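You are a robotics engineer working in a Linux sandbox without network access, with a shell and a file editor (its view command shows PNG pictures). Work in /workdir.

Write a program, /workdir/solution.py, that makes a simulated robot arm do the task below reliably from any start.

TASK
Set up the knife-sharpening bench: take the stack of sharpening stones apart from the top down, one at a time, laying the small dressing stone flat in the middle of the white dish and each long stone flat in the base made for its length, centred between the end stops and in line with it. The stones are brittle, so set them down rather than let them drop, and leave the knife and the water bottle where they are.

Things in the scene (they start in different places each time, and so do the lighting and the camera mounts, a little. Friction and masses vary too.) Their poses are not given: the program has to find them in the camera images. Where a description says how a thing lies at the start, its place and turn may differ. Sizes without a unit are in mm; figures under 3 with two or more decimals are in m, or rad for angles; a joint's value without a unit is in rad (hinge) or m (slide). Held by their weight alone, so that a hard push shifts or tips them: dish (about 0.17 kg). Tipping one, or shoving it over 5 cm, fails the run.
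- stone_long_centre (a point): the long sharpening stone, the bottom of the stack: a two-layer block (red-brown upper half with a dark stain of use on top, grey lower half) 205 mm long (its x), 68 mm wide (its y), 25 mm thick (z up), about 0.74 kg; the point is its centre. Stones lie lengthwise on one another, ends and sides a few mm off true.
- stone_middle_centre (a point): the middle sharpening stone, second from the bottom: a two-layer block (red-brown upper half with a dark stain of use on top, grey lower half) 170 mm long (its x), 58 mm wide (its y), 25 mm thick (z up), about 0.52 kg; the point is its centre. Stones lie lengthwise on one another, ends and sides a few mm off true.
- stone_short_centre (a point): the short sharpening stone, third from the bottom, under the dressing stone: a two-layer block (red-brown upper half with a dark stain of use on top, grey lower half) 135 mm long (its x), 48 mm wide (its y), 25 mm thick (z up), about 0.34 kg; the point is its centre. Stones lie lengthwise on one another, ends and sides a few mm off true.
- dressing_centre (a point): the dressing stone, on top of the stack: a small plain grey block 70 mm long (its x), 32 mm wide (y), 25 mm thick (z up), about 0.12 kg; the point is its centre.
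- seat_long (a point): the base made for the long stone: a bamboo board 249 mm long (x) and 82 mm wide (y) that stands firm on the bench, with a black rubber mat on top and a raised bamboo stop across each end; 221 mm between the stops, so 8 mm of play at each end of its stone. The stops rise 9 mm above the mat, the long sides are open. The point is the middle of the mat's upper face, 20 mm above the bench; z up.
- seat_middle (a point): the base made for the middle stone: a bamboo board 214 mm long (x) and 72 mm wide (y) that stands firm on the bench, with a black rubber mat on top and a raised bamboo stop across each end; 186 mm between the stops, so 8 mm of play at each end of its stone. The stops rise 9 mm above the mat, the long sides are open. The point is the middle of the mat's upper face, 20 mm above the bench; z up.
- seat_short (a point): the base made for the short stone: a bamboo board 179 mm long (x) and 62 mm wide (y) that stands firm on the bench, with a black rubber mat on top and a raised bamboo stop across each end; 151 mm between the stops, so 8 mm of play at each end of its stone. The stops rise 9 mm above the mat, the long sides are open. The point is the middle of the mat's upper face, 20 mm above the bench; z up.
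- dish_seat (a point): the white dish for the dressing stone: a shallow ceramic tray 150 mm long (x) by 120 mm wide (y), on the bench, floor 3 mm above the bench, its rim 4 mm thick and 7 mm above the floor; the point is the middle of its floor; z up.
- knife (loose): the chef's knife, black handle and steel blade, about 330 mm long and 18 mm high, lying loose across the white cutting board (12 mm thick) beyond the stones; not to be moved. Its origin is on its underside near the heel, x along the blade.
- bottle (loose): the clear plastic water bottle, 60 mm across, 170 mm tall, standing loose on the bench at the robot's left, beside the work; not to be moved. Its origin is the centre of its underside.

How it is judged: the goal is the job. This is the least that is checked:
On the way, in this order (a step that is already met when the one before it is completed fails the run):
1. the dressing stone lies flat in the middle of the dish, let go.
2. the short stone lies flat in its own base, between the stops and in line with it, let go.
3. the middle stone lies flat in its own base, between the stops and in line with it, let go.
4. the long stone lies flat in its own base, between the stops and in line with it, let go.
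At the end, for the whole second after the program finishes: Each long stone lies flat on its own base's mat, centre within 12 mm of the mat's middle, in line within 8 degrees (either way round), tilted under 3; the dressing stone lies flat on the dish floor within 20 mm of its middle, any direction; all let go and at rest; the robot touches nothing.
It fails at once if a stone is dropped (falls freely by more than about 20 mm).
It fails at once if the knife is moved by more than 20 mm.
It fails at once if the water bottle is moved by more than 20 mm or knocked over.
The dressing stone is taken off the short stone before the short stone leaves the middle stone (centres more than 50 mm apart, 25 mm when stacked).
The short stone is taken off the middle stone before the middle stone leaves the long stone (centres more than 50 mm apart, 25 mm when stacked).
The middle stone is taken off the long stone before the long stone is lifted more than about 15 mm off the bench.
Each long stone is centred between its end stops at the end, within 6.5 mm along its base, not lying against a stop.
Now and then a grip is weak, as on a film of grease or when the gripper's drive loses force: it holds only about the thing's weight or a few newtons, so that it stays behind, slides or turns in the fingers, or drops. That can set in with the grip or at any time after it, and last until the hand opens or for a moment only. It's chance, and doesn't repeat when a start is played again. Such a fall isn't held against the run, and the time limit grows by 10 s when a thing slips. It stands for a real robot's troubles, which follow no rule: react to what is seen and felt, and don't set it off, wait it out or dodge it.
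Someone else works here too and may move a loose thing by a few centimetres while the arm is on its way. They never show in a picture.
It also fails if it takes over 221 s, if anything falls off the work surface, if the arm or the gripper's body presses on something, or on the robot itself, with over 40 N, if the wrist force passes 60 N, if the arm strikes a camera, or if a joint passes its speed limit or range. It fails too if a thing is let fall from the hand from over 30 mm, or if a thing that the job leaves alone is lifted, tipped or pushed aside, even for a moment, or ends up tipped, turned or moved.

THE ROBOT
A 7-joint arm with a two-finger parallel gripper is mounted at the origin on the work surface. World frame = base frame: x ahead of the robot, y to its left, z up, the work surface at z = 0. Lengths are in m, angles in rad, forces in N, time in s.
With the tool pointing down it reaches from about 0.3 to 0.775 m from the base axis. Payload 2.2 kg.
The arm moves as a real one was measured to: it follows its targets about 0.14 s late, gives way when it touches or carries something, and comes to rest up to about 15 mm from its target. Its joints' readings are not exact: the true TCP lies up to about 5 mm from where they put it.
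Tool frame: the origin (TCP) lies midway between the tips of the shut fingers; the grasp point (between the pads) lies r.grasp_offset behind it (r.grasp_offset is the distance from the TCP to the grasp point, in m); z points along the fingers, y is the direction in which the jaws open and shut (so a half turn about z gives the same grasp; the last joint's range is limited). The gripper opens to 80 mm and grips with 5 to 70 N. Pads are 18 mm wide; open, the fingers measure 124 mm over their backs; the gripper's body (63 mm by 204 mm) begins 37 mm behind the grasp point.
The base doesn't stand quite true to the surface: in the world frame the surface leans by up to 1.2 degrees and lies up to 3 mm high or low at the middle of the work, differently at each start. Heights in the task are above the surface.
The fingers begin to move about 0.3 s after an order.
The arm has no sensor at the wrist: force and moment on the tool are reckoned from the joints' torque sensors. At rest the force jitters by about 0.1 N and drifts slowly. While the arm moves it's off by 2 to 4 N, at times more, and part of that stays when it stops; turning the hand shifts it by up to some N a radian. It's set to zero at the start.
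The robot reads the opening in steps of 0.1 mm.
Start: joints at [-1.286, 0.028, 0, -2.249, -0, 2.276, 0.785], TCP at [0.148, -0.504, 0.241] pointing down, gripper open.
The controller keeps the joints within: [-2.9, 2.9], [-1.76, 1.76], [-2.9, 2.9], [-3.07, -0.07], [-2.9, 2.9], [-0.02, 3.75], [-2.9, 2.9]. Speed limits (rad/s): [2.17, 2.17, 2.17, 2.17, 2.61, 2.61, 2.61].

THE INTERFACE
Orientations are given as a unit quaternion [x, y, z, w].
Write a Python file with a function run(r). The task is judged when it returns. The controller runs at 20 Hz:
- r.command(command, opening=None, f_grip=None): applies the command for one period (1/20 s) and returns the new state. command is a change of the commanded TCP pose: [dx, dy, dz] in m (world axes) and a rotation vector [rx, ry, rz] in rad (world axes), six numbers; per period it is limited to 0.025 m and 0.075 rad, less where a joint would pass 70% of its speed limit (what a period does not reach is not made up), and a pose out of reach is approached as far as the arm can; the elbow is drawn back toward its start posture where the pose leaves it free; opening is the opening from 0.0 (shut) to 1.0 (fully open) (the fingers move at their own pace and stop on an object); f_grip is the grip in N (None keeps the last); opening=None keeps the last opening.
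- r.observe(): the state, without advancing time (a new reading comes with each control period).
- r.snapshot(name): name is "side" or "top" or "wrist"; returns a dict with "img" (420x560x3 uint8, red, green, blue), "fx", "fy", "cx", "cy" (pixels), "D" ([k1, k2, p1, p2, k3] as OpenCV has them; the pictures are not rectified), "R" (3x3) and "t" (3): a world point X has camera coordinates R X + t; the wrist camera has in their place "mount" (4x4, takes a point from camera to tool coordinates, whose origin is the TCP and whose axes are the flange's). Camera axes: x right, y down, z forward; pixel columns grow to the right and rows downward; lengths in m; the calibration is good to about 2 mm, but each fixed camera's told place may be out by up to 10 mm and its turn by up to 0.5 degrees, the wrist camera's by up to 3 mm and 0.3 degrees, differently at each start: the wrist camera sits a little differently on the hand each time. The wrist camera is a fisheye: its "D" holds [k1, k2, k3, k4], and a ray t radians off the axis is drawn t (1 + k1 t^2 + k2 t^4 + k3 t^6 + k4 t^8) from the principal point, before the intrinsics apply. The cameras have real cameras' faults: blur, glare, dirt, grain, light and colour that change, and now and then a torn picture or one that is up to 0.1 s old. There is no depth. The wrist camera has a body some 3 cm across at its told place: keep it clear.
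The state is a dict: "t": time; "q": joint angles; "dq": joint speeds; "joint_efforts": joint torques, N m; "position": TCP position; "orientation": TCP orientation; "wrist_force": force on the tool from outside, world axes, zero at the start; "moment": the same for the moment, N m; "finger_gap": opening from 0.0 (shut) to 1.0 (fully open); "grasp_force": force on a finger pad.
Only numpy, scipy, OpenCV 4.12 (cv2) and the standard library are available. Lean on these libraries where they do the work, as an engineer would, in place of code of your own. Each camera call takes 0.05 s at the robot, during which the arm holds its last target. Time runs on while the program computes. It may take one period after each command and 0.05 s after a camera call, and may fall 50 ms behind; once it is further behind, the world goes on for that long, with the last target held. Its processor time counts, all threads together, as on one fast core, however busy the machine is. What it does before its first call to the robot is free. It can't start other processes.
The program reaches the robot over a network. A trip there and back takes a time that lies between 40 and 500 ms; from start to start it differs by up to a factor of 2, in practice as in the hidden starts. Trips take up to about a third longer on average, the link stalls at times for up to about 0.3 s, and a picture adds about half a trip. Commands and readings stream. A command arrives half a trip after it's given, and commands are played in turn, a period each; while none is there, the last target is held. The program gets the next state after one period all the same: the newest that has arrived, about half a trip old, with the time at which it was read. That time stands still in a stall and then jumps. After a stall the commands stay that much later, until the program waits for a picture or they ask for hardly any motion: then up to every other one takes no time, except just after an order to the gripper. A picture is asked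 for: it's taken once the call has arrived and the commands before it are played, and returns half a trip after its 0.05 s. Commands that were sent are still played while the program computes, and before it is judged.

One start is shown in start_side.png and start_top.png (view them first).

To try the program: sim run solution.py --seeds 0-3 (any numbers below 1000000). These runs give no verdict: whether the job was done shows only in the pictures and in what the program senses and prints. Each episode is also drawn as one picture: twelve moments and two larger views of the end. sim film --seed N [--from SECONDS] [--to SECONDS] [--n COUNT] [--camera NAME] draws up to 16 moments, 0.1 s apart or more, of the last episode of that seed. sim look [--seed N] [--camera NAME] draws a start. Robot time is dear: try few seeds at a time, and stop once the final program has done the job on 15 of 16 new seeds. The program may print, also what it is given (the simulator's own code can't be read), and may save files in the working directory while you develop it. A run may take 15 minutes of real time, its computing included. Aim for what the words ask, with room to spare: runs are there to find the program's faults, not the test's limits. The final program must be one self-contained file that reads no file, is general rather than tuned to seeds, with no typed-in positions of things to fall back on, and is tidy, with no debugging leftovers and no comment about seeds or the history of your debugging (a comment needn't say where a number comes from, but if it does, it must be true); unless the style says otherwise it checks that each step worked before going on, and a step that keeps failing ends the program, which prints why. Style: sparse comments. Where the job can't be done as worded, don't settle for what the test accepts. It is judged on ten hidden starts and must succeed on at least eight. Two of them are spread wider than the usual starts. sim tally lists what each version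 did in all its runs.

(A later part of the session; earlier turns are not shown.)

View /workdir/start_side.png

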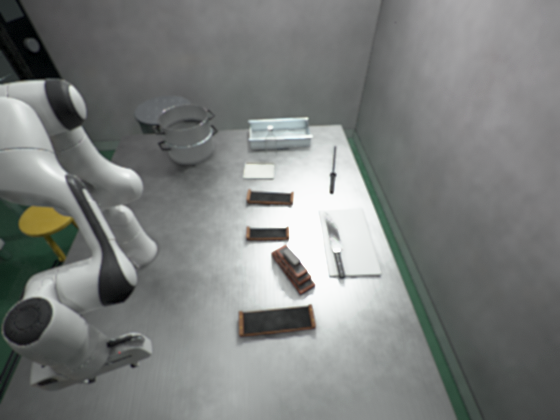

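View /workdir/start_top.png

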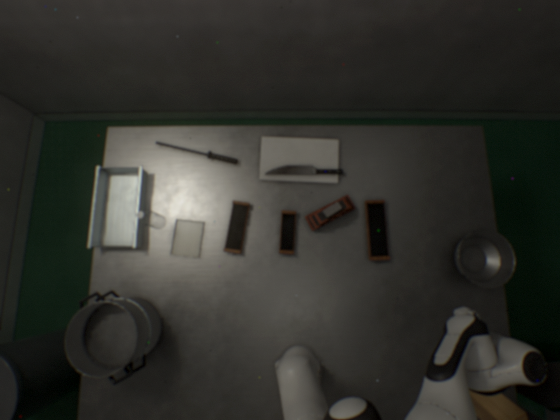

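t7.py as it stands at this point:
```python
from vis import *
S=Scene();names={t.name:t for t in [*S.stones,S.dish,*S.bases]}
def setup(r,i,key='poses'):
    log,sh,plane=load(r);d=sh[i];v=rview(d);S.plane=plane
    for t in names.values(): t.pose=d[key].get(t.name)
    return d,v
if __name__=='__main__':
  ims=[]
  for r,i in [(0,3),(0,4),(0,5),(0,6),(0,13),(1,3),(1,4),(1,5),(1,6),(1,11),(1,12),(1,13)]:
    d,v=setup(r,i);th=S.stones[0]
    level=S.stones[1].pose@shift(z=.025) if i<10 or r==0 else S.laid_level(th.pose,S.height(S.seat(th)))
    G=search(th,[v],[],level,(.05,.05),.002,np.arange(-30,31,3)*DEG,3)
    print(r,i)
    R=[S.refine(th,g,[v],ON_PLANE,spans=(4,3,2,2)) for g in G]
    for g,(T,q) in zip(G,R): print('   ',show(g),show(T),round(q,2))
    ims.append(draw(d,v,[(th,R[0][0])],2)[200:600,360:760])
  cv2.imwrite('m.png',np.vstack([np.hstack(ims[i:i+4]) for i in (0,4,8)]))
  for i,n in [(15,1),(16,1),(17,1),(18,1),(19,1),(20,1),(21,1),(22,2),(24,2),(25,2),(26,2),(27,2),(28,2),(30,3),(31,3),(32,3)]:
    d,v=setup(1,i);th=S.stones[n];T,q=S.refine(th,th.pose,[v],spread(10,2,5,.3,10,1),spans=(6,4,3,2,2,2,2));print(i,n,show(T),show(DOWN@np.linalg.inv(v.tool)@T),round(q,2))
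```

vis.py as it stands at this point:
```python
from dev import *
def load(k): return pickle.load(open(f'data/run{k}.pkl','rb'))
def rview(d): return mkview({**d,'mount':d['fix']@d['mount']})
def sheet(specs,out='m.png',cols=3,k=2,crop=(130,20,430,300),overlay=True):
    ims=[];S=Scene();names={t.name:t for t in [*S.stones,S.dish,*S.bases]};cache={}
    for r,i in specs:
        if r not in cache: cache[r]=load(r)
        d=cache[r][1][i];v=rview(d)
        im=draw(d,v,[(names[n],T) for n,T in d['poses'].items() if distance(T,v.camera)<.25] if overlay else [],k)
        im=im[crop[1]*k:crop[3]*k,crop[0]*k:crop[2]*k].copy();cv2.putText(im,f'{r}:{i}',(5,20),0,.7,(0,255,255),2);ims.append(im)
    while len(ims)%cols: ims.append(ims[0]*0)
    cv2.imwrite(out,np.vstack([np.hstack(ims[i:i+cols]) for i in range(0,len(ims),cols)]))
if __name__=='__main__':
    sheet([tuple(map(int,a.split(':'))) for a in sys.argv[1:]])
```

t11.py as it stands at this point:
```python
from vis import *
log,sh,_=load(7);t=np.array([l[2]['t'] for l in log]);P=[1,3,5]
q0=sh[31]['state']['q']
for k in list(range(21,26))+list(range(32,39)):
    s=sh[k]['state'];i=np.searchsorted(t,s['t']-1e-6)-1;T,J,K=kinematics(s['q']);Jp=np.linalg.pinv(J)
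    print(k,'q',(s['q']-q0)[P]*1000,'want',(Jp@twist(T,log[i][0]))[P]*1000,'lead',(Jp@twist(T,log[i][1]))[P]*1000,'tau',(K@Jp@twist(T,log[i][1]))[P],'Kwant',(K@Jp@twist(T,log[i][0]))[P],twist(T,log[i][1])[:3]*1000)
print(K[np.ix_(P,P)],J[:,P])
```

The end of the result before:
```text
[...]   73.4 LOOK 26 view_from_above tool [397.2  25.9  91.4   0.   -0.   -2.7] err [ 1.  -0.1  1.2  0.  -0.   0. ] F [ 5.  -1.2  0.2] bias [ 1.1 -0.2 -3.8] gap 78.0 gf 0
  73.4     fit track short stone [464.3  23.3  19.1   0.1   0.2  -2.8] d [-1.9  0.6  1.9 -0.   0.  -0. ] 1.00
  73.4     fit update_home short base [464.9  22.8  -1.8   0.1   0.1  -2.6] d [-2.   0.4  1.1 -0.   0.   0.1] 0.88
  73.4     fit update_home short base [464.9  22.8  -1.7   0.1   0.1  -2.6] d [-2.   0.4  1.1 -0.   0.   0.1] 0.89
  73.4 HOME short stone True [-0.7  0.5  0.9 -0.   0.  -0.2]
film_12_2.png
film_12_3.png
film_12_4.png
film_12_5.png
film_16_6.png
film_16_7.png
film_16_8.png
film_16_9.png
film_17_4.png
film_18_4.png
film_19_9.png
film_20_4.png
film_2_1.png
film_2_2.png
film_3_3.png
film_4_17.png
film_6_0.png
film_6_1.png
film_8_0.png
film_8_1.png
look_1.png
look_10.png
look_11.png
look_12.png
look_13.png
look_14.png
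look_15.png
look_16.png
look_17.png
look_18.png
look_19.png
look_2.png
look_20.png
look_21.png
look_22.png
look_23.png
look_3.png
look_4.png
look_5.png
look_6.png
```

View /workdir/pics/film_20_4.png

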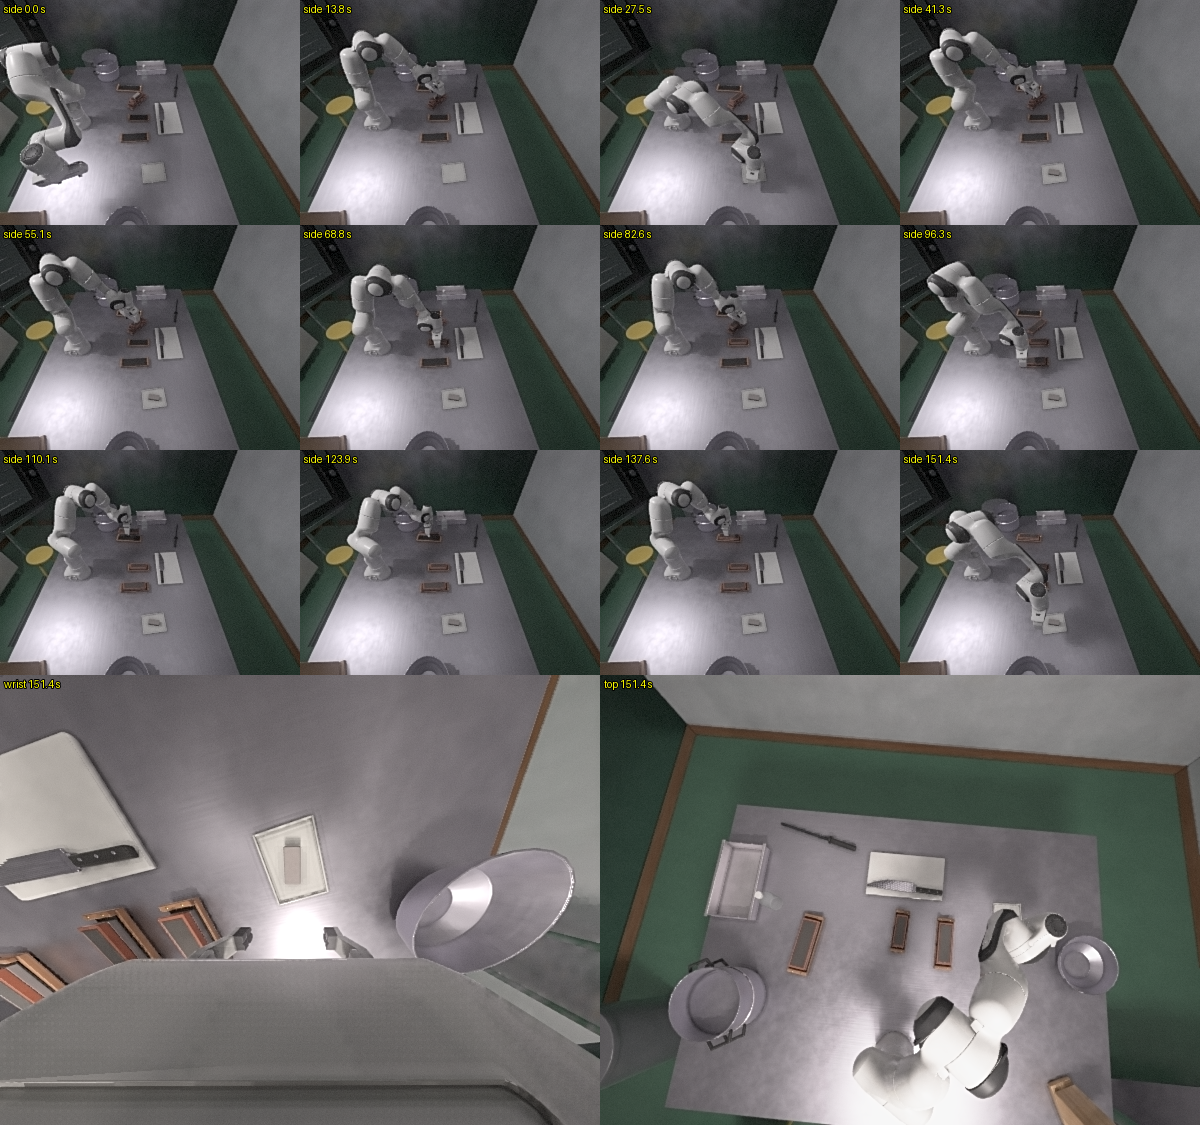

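```bash
cd /workdir && python3 -c "
import cv2,numpy as np
ims=[cv2.imread(f'pics/film_12_{s}.png') for s in (2,3,4,5)]
print(ims[0].shape)
cv2.imwrite('m.png',np.vstack([np.hstack([im[675:,600:] for im in ims[:2]]),np.hstack([im[675:,600:] for im in ims[2:]])]))
"; head -12 data/run4.txt data/run5.txt data/run6.txt data/run7.txt | cut -c1-120 | grep -v LOOK; ls -la pics/film_12* pics/film_16*
```

View /workdir/m.png

```text
(1125, 1200, 3)
==> data/run4.txt <==
   8.5 survey None [0.  0.  4.8 0.  0.2 0. ] 
   dressing stone[452.7 219.6  78.3   0.2   0.1  48.9] 
   short stone[452.6 219.6  53.3   0.2   0.1  48.9] 
   middle stone[452.5 219.7  28.3   0.2   0.1  48.9] 
   long stone[452.4 219.7   3.3   0.2   0.1  48.9] 
   dish[ 557.  -422.6    2.6    0.     0.2    4.1] 
   short base[465.3  22.6   3.1   0.    0.2  -2.6] 
   middle base[ 429.9 -164.8    3.2    0.     0.2    0.1] 
   long base[372.2 407.9   4.    0.    0.2  -8. ]

==> data/run5.txt <==
   8.7 survey None [0.  0.  4.5 0.4 0.8 0. ] 
   dressing stone[ 587.8 -393.4   68.7   -0.1    0.9  -28. ] 
   short stone[ 587.4 -393.3   43.7   -0.1    0.9  -28. ] 
   middle stone[ 587.  -393.1   18.7   -0.1    0.9  -28. ] 
   long stone[ 586.7 -393.    -6.3   -0.1    0.9  -28. ] 
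   dish[ 543.9 -197.8   -4.5    0.2    0.9  -10.6] 
   short base[495.  330.8   0.5   0.5   0.7   9.1] 
   middle base[570.8 -50.3  -5.    0.3   0.8  -6.3] 
   long base[486.1 124.2  -1.2   0.2   0.9 -11.2]

==> data/run6.txt <==
   8.4 survey None [ 0.   0.  -7.   0.4 -0.3 -0. ] 
   dressing stone[ 580.2 -301.    68.7    0.5    0.1  -48.8] 
   short stone[ 580.4 -300.8   43.7    0.5    0.1  -48.8] 
   middle stone[ 580.5 -300.6   18.7    0.5    0.1  -48.8] 
   long stone[ 580.6 -300.4   -6.3    0.5    0.1  -48.8] 
   dish[380.8 205.7  -3.7   0.4  -0.2  -4.6] 
   short base[423.6 353.1  -1.9   0.3  -0.4  12. ] 
   middle base[ 416.6 -398.1   -8.4    0.4   -0.3    0.9] 
   long base[428.7 -32.9  -5.    0.4  -0.2  -8.1]

==> data/run7.txt <==
   8.9 survey None [0.  0.  1.1 0.5 0.5 0. ] 
   dressing stone[629.6 212.1  72.2  -0.5   0.5 -84.3] 
   short stone[629.4 212.3  47.3  -0.5   0.5 -84.3] 
   middle stone[629.2 212.5  22.3  -0.5   0.5 -84.3] 
   long stone[628.9 212.8  -2.7  -0.5   0.5 -84.3] 
   dish[432.1  66.   -2.3   0.4   0.6  -7.4] 
   short base[ 554.7 -302.4   -6.9    0.5    0.5    3.8] 
   middle base[ 517.8 -115.6   -4.8    0.4    0.6   -8.4] 
   long base[508.7 451.7   1.    0.4   0.6 -10.8]
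-rw-r--r-- 1 agent agent 1714887 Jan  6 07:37 pics/film_12_2.png
-rw-r--r-- 1 agent agent 1697815 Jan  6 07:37 pics/film_12_3.png
-rw-r--r-- 1 agent agent 1669582 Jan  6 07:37 pics/film_12_4.png
-rw-r--r-- 1 agent agent 1727519 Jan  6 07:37 pics/film_12_5.png
-rw-r--r-- 1 agent agent 1543911 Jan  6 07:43 pics/film_16_6.png
-rw-r--r-- 1 agent agent 1606202 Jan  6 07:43 pics/film_16_7.png
-rw-r--r-- 1 agent agent 1735350 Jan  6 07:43 pics/film_16_8.png
-rw-r--r-- 1 agent agent 1738003 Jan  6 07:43 pics/film_16_9.png
```

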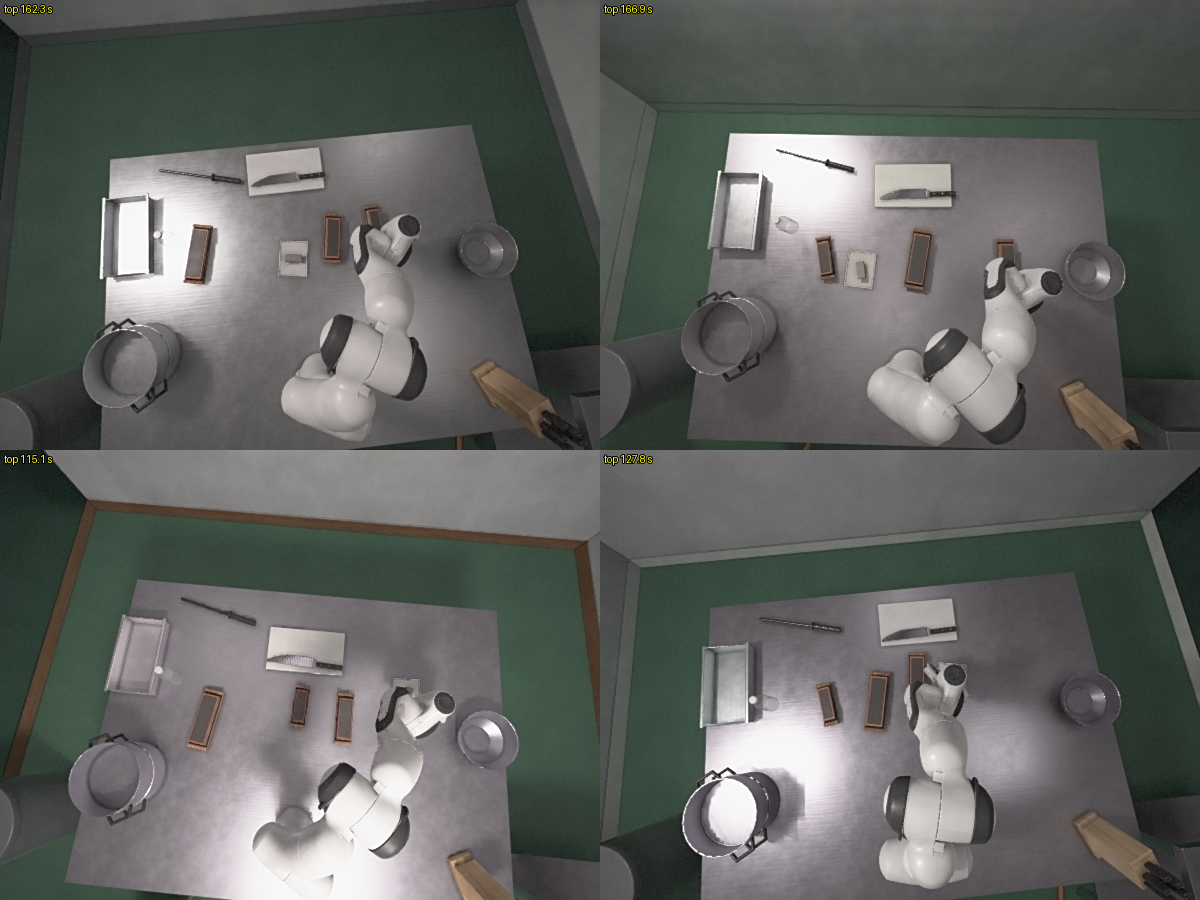

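```bash
cd /workdir && grep -E "LOOK|HOME" data/run7.txt | tail -22 | cut -c1-190; sim film --seed 2 --from 138 --to 160 --n 12 --camera wrist
```

```text
 115.1 LOOK 40 view_from_above tool [ 450.2 -103.2   91.4    0.1   -0.3   -8.5] err [ 1.2  0.9  4.7  0.  -0.3  0. ] F [ 0.7 -0.4 -0.7] bias [ 2.1  0.1 -6.8] gap 80.0 gf 0
 115.1 HOME middle stone True [-2.8 -0.1  1.1 -0.   0.  -0.2]
 119.0 LOOK 41 view_from_above tool [631.3 144.7  69.2   0.3   1.5  95.2] err [-1.8 -3.8 -2.3 -1.5  0.2 -0.1] F [-1.5  1.3  0.8] bias [ 2.1  0.5 -3.1] gap 80.0 gf 0
 119.0 HOME long stone False [ 159.2 -207.4  -19.7   -0.    -0.   -73.8]
 121.6 LOOK 42 pick tool [625.1 217.   30.5   0.6  -0.4  95.3] err [-1.3 -0.9 -0.8 -0.2  0.1 -0.1] F [-2.4  1.4  0.1] bias [ 2.1  1.1 -4.5] gap 80.0 gf 0
 123.2 LOOK 43 pick tool [626.2 218.4  31.2   0.6  -0.5  95.4] err [-1.  -0.3 -0.8 -0.   0.1 -0. ] F [-2.2  0.9 -0. ] bias [ 2.6  1.3 -4.3] gap 80.0 gf 0
 125.4 LOOK 44 pick tool [625.5 218.4   7.    0.6  -0.5  95.4] err [-1.4 -0.3 -0.1  0.   0.1  0. ] F [-2.5 -1.   0.6] bias [ 2.9  1.4 -4.6] gap 80.0 gf 0
 128.3 LOOK 45 lift tool [624.1 217.8  23.    0.9  -0.4  95.4] err [-2.8 -0.9 -4.1 -0.1  0.4  0. ] F [-0.9  1.4 -7.5] bias [ 2.9  1.4 -4.6] gap 67.2 gf 60
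 132.3 LOOK 46 place tool [508.8 450.3  55.7  -0.5  -0.9 169.3] err [-0.7 -0.6 -2.4  0.1  0.2 -0. ] F [-2.  -0.4 -7.1] bias [ 0.1  0.5 -7.7] gap 67.2 gf 60
 134.2 LOOK 47 place tool [509.5 450.8  44.6  -0.4  -0.7 169.3] err [-0.1 -0.1 -2.2  0.   0.   0. ] F [-2.1 -1.4 -7. ] bias [-1.7 -1.6 -7.4] gap 67.2 gf 60
 135.9 LOOK 48 place tool [513.2 451.4  45.9  -0.3  -0.8 169.5] err [-2.2 -0.9  1.  -0.   0.1  0.2] F [-3.5 -0.7 -6.6] bias [ 0.  -0.2 -9. ] gap 67.2 gf 60
 137.7 LOOK 49 place tool [513.2 451.   34.2  -0.2  -0.8 169.3] err [-1.9 -1.5  0.3 -0.1  0.1  0. ] F [-2.9 -0.7 -6.8] bias [-0.1  0.1 -8.9] gap 67.2 gf 60
 139.3 LOOK 50 place tool [514.5 451.9  34.7  -0.3  -0.7 169.3] err [-0.8 -0.8  0.3  0.   0.  -0. ] F [-3.3 -1.1 -7.7] bias [-0.9 -0.6 -8.5] gap 67.2 gf 60
 141.3 LOOK 51 touch_down tool [514.4 452.   30.1  -0.2  -0.6 169.3] err [-1.  -0.6  6.6 -0.1 -0.1 -0. ] F [-4.3 -1.6 -2.4] bias [-1.  -0.8 -8.5] gap 67.2 gf 60
 149.2 LOOK 52 view_from_above tool [447.1 470.9  99.8   1.2   0.7 -10.7] err [2.1 4.8 7.  1.3 0.5 0. ] F [-0.   0.9 -0.6] bias [-1.  -0.8 -8.5] gap 80.0 gf 0
 149.2 HOME long stone True [-1.1 -0.9  1.7 -0.  -0.  -0. ]
 154.0 LOOK 53 view_from_above tool [445.5 -11.9  79.   -0.6  -0.2  81.9] err [ 2.2 -0.9  2.8  0.1 -0.6 -0.3] F [-0.9  0.7 -0.3] bias [ 3.   1.5 -5. ] gap 80.0 gf 0
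 154.0 HOME dressing stone True [-0.   3.1 -3.   0.   0.  89.4]
 157.7 LOOK 54 view_from_above tool [ 447.4 -104.6   87.4   -0.    -0.3   -8.5] err [-0.2 -0.7  0.  -0.1 -0.3  0.1] F [ 0.7  1.3 -0.3] bias [ 2.9  0.4 -4.5] gap 80.0 gf 0
 157.7 HOME middle stone True [-2.4  0.   1.1 -0.   0.  -0.3]
 160.6 LOOK 55 view_from_above tool [ 484.7 -308.2   86.3   -0.5   -0.4    3.6] err [ 0.7 -1.1  1.3 -0.5 -0.5 -0.1] F [-0.5  0.5 -0. ] bias [ 2.8 -0.2 -4.6] gap 80.0 gf 0
 160.6 HOME short stone True [-2.6  1.1  1.5 -0.   0.  -0.1]
picture: /workdir/pics/part_0_2.png
```

View /workdir/pics/part_0_2.png

```bash
cd /workdir && sim film --seed 2 --from 128 --to 152 --n 16 --camera top
```

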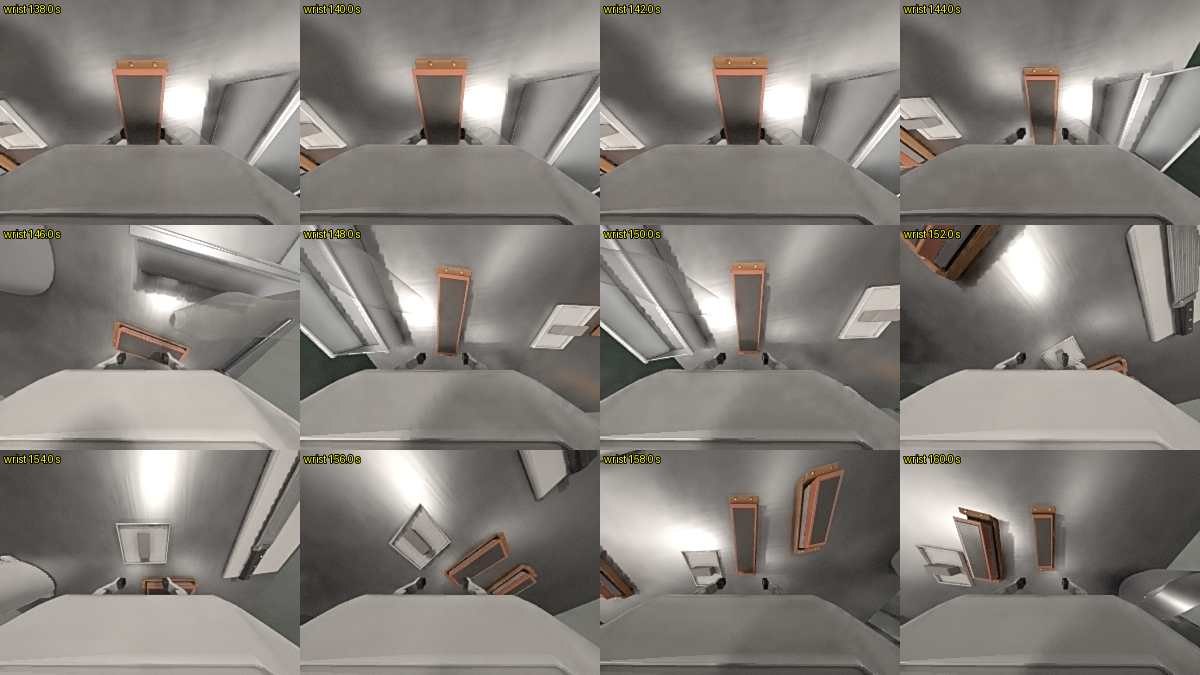

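```text
picture: /workdir/pics/part_1_2.png
```

```bash
cd /workdir && cat > t10.py <<'EOF'
from t7 import *
ims=[]
for r,i in [(7,2),(7,52),(7,46)]:
    d,v=setup(r,i)
    xs=np.arange(.75,.3,-.001);ys=np.arange(.75,.3,-.001)
    g=apply(S.plane,np.stack(np.meshgrid(xs,ys,[0.0],indexing='ij'),-1)[:,:,0])
    px=v.project(g.reshape(-1,3)).reshape(*g.shape[:2],2)
    im=cv2.remap(np.ascontiguousarray(d['img'][...,::-1]),np.float32(px),None,cv2.INTER_CUBIC)
    lab=cv2.cvtColor(im,cv2.COLOR_BGR2LAB);lab[...,0]=cv2.createCLAHE(4,(4,4)).apply(lab[...,0]);im=cv2.cvtColor(lab,cv2.COLOR_LAB2BGR)
    for k in range(0,450,50): 
        cv2.putText(im,str(750-k),(k,12),0,.35,(0,255,255));cv2.putText(im,str(750-k),(0,k+4),0,.35,(0,255,255))
        for j in range(0,450,50): cv2.circle(im,(k,j),1,(0,255,255))
    ims.append(im)
cv2.imwrite('m.png',np.hstack(ims))
EOF
python3 t10.py
```

View /workdir/m.png

View /workdir/pics/part_1_2.png

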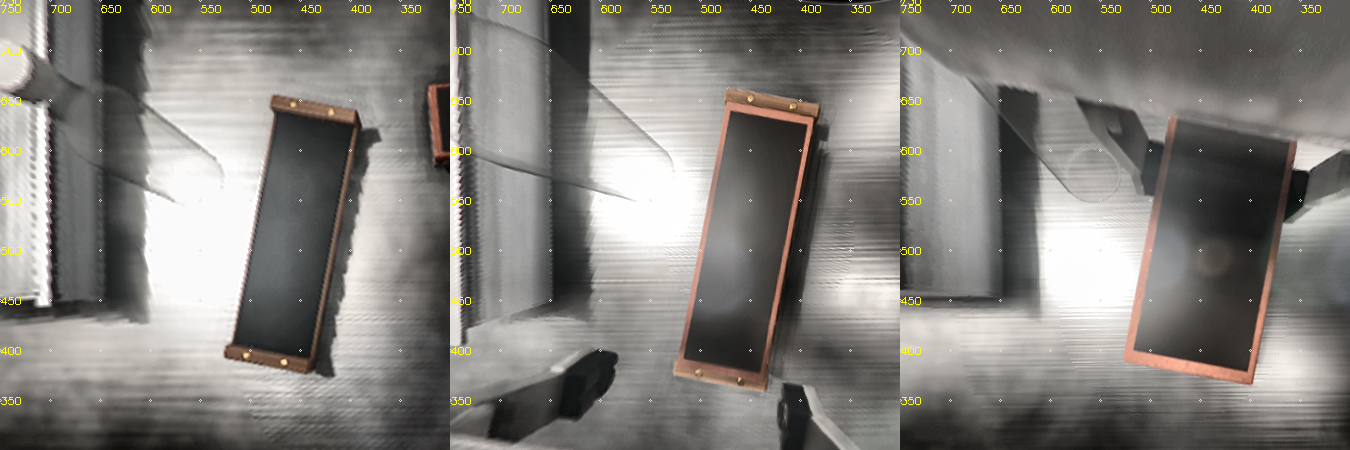

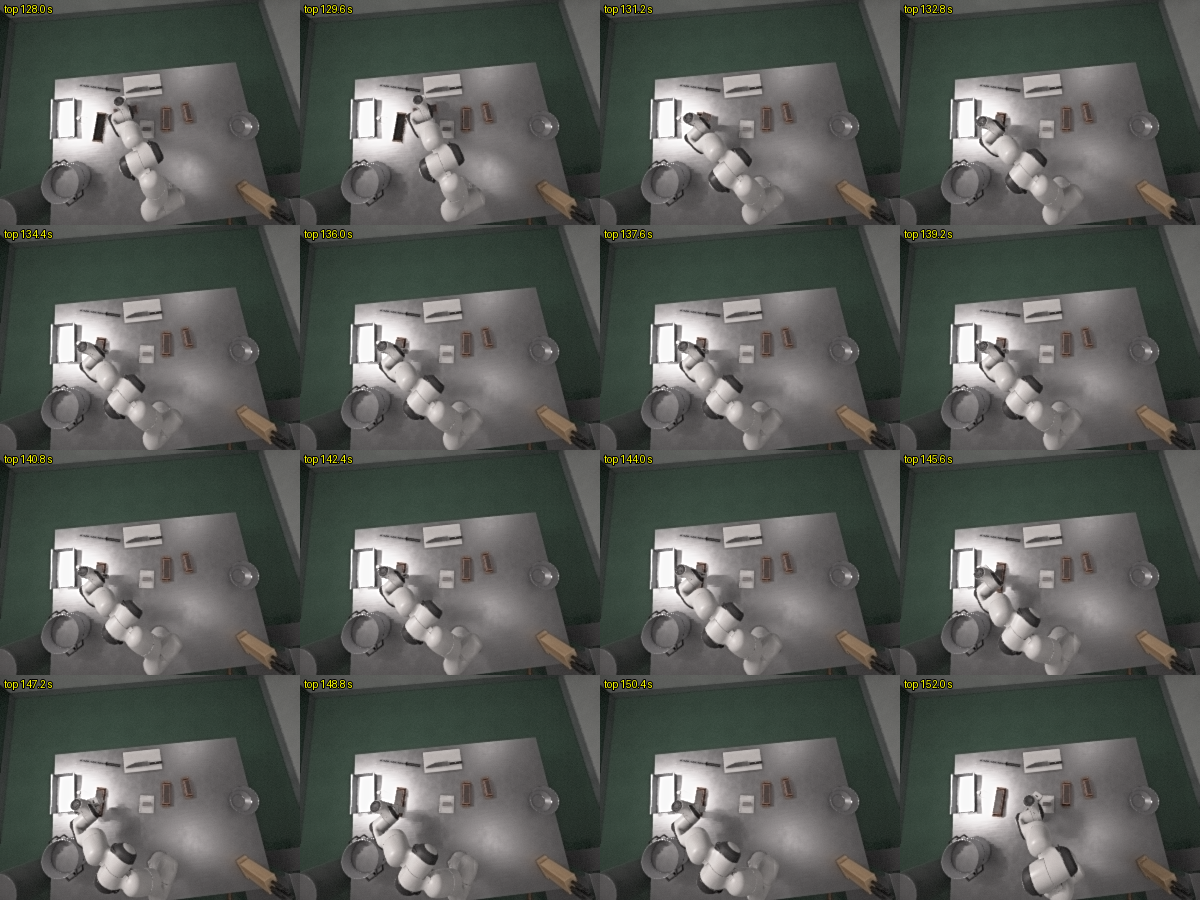

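```bash
cd /workdir && cat > t10.py <<'EOF'
from t7 import *
ims=[]
for r,i in [(7,2),(7,46),(7,47),(7,48),(7,49),(7,50),(7,51),(7,52)]:
    d,v=setup(r,i)
    B=S.bases[2];T,q=S.refine(B,B.pose,[v],KNOWN,spans=(6,4,3,2));
    xs=np.arange(.12,-.03,-.0004);ys=np.arange(.17,.03,-.0004)
    g=apply(T,np.stack(np.meshgrid(xs,ys,[0.0],indexing='ij'),-1)[:,:,0])
    px=v.project(g.reshape(-1,3)).reshape(*g.shape[:2],2)
    im=cv2.remap(np.ascontiguousarray(d['img'][...,::-1]),np.float32(px),None,cv2.INTER_CUBIC)
    lab=cv2.cvtColor(im,cv2.COLOR_BGR2LAB);lab[...,0]=cv2.createCLAHE(5,(3,3)).apply(lab[...,0]);im=cv2.cvtColor(lab,cv2.COLOR_LAB2BGR)
    for k in range(0,400,50): 
        cv2.putText(im,str(int(170-k*.4)),(k,12),0,.35,(0,255,255));cv2.putText(im,str(int(120-k*.4)),(0,k+4),0,.35,(0,255,255))
        for j in range(0,400,50): cv2.circle(im,(k,j),1,(0,255,255))
    cv2.putText(im,f'{i} {q:.2f}',(200,360),0,.6,(0,0,255));ims.append(im)
cv2.imwrite('m.png',np.vstack([np.hstack(ims[:4]),np.hstack(ims[4:])]))
EOF
python3 t10.py
```

View /workdir/m.png

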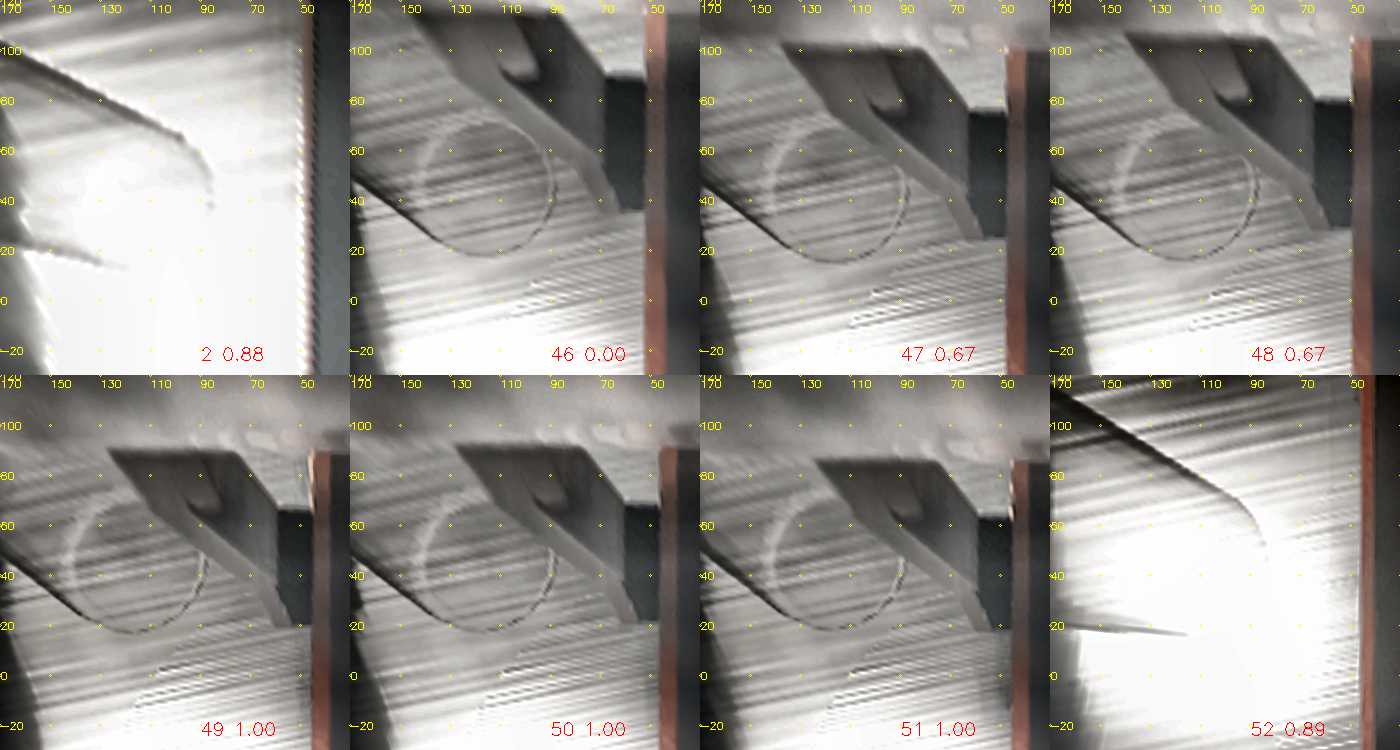

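```bash
cd /workdir && ls pics | grep look | tr '\n' ' '; python3 -c "
import cv2,glob
for f in sorted(glob.glob('pics/look_*'))[:30]: print(f,cv2.imread(f).shape,end='; ')
"; sim look --help; ls data; cat dev.py | head -40
```

```text
look_1.png look_10.png look_11.png look_12.png look_13.png look_14.png look_15.png look_16.png look_17.png look_18.png look_19.png look_2.png look_20.png look_21.png look_22.png look_23.png look_3.png look_4.png look_5.png look_6.png look_7.png look_8.png look_9.png pics/look_1.png (420, 560, 3); pics/look_10.png (420, 560, 3); pics/look_11.png (420, 560, 3); pics/look_12.png (420, 560, 3); pics/look_13.png (420, 560, 3); pics/look_14.png (420, 560, 3); pics/look_15.png (420, 560, 3); pics/look_16.png (420, 560, 3); pics/look_17.png (420, 560, 3); pics/look_18.png (420, 560, 3); pics/look_19.png (420, 560, 3); pics/look_2.png (420, 560, 3); pics/look_20.png (420, 560, 3); pics/look_21.png (420, 560, 3); pics/look_22.png (420, 560, 3); pics/look_23.png (420, 560, 3); pics/look_3.png (420, 560, 3); pics/look_4.png (420, 560, 3); pics/look_5.png (420, 560, 3); pics/look_6.png (420, 560, 3); pics/look_7.png (420, 560, 3); pics/look_8.png (420, 560, 3); pics/look_9.png (420, 560, 3); usage: sim look [-h] [--seed SEED] [--camera CAMERA]

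options:
  -h, --help       show this help message and exit
  --seed SEED
  --camera CAMERA
probe0.pkl
probe1.pkl
probe2.pkl
probe3.pkl
run0.pkl
run0.txt
run1.pkl
run1.txt
run10.pkl
run10.txt
run11.pkl
run11.txt
run12.pkl
run12.txt
run13.pkl
run13.txt
run14.pkl
run14.txt
run15.pkl
run15.txt
run2.pkl
run2.txt
run3.pkl
run3.txt
run4.pkl
run4.txt
run5.pkl
run5.txt
run6.pkl
run6.txt
run7.pkl
run7.txt
run8.pkl
run8.txt
run9.pkl
run9.txt
import pickle,time,glob,sys
exec(''.join(open(f).read() for f in sorted(glob.glob('/workdir/src/*.py'))))
np.set_printoptions(linewidth=200,suppress=True,precision=2)
def mkview(d):
    s=d['state'];return View(d,pose(s['position'],Rotation.from_quat(s['orientation']).as_rotvec()),s['finger_gap']*.08)
def show(T): return np.r_[T[:3,3]*1000,Rotation.from_matrix(T[:3,:3]).as_euler('ZYX',degrees=True)[::-1]]
def draw(d,v,items,k=3):
    im=cv2.resize(d['img'][:,:,::-1],None,fx=k,fy=k,interpolation=cv2.INTER_CUBIC)
    for th,T in items:
        idx,pol=v.edges(th,T,[(t2,o.blocks) for o,t2 in items if o is not th])
        if len(idx):
          for p in v.project(apply(T,th.points[idx])): cv2.circle(im,tuple(np.int32((p+.5)*k)),1,(0,255,0),-1)
    return im
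```

```bash
cd /workdir && python3 -c "
import cv2,numpy as np
ims=[]
for s in range(1,24):
    im=cv2.imread(f'pics/look_{s}.png')[110:290,70:270];im=cv2.resize(im,None,fx=1.5,fy=1.5,interpolation=cv2.INTER_CUBIC);cv2.putText(im,str(s),(5,20),0,.7,(0,255,255),2);ims.append(im)
ims.append(ims[0]*0)
cv2.imwrite('m.png',np.vstack([np.hstack(ims[i:i+6]) for i in range(0,24,6)]))
"; cat > t11.py <<'EOF'
from vis import *
ims=[]
for r in [0,1,2,3,4,5,6,7,8,9,10,11]:
    d=load(r)[1][2];im=d['img'][20:260,90:390,::-1];im=cv2.resize(im,None,fx=1.5,fy=1.5,interpolation=cv2.INTER_CUBIC);cv2.putText(im,str(r),(5,20),0,.7,(0,255,255),2);ims.append(im)
cv2.imwrite('m2.png',np.vstack([np.hstack(ims[i:i+4]) for i in range(0,12,4)]))
EOF
python3 t11.py
```

View /workdir/m.png

View /workdir/m2.png

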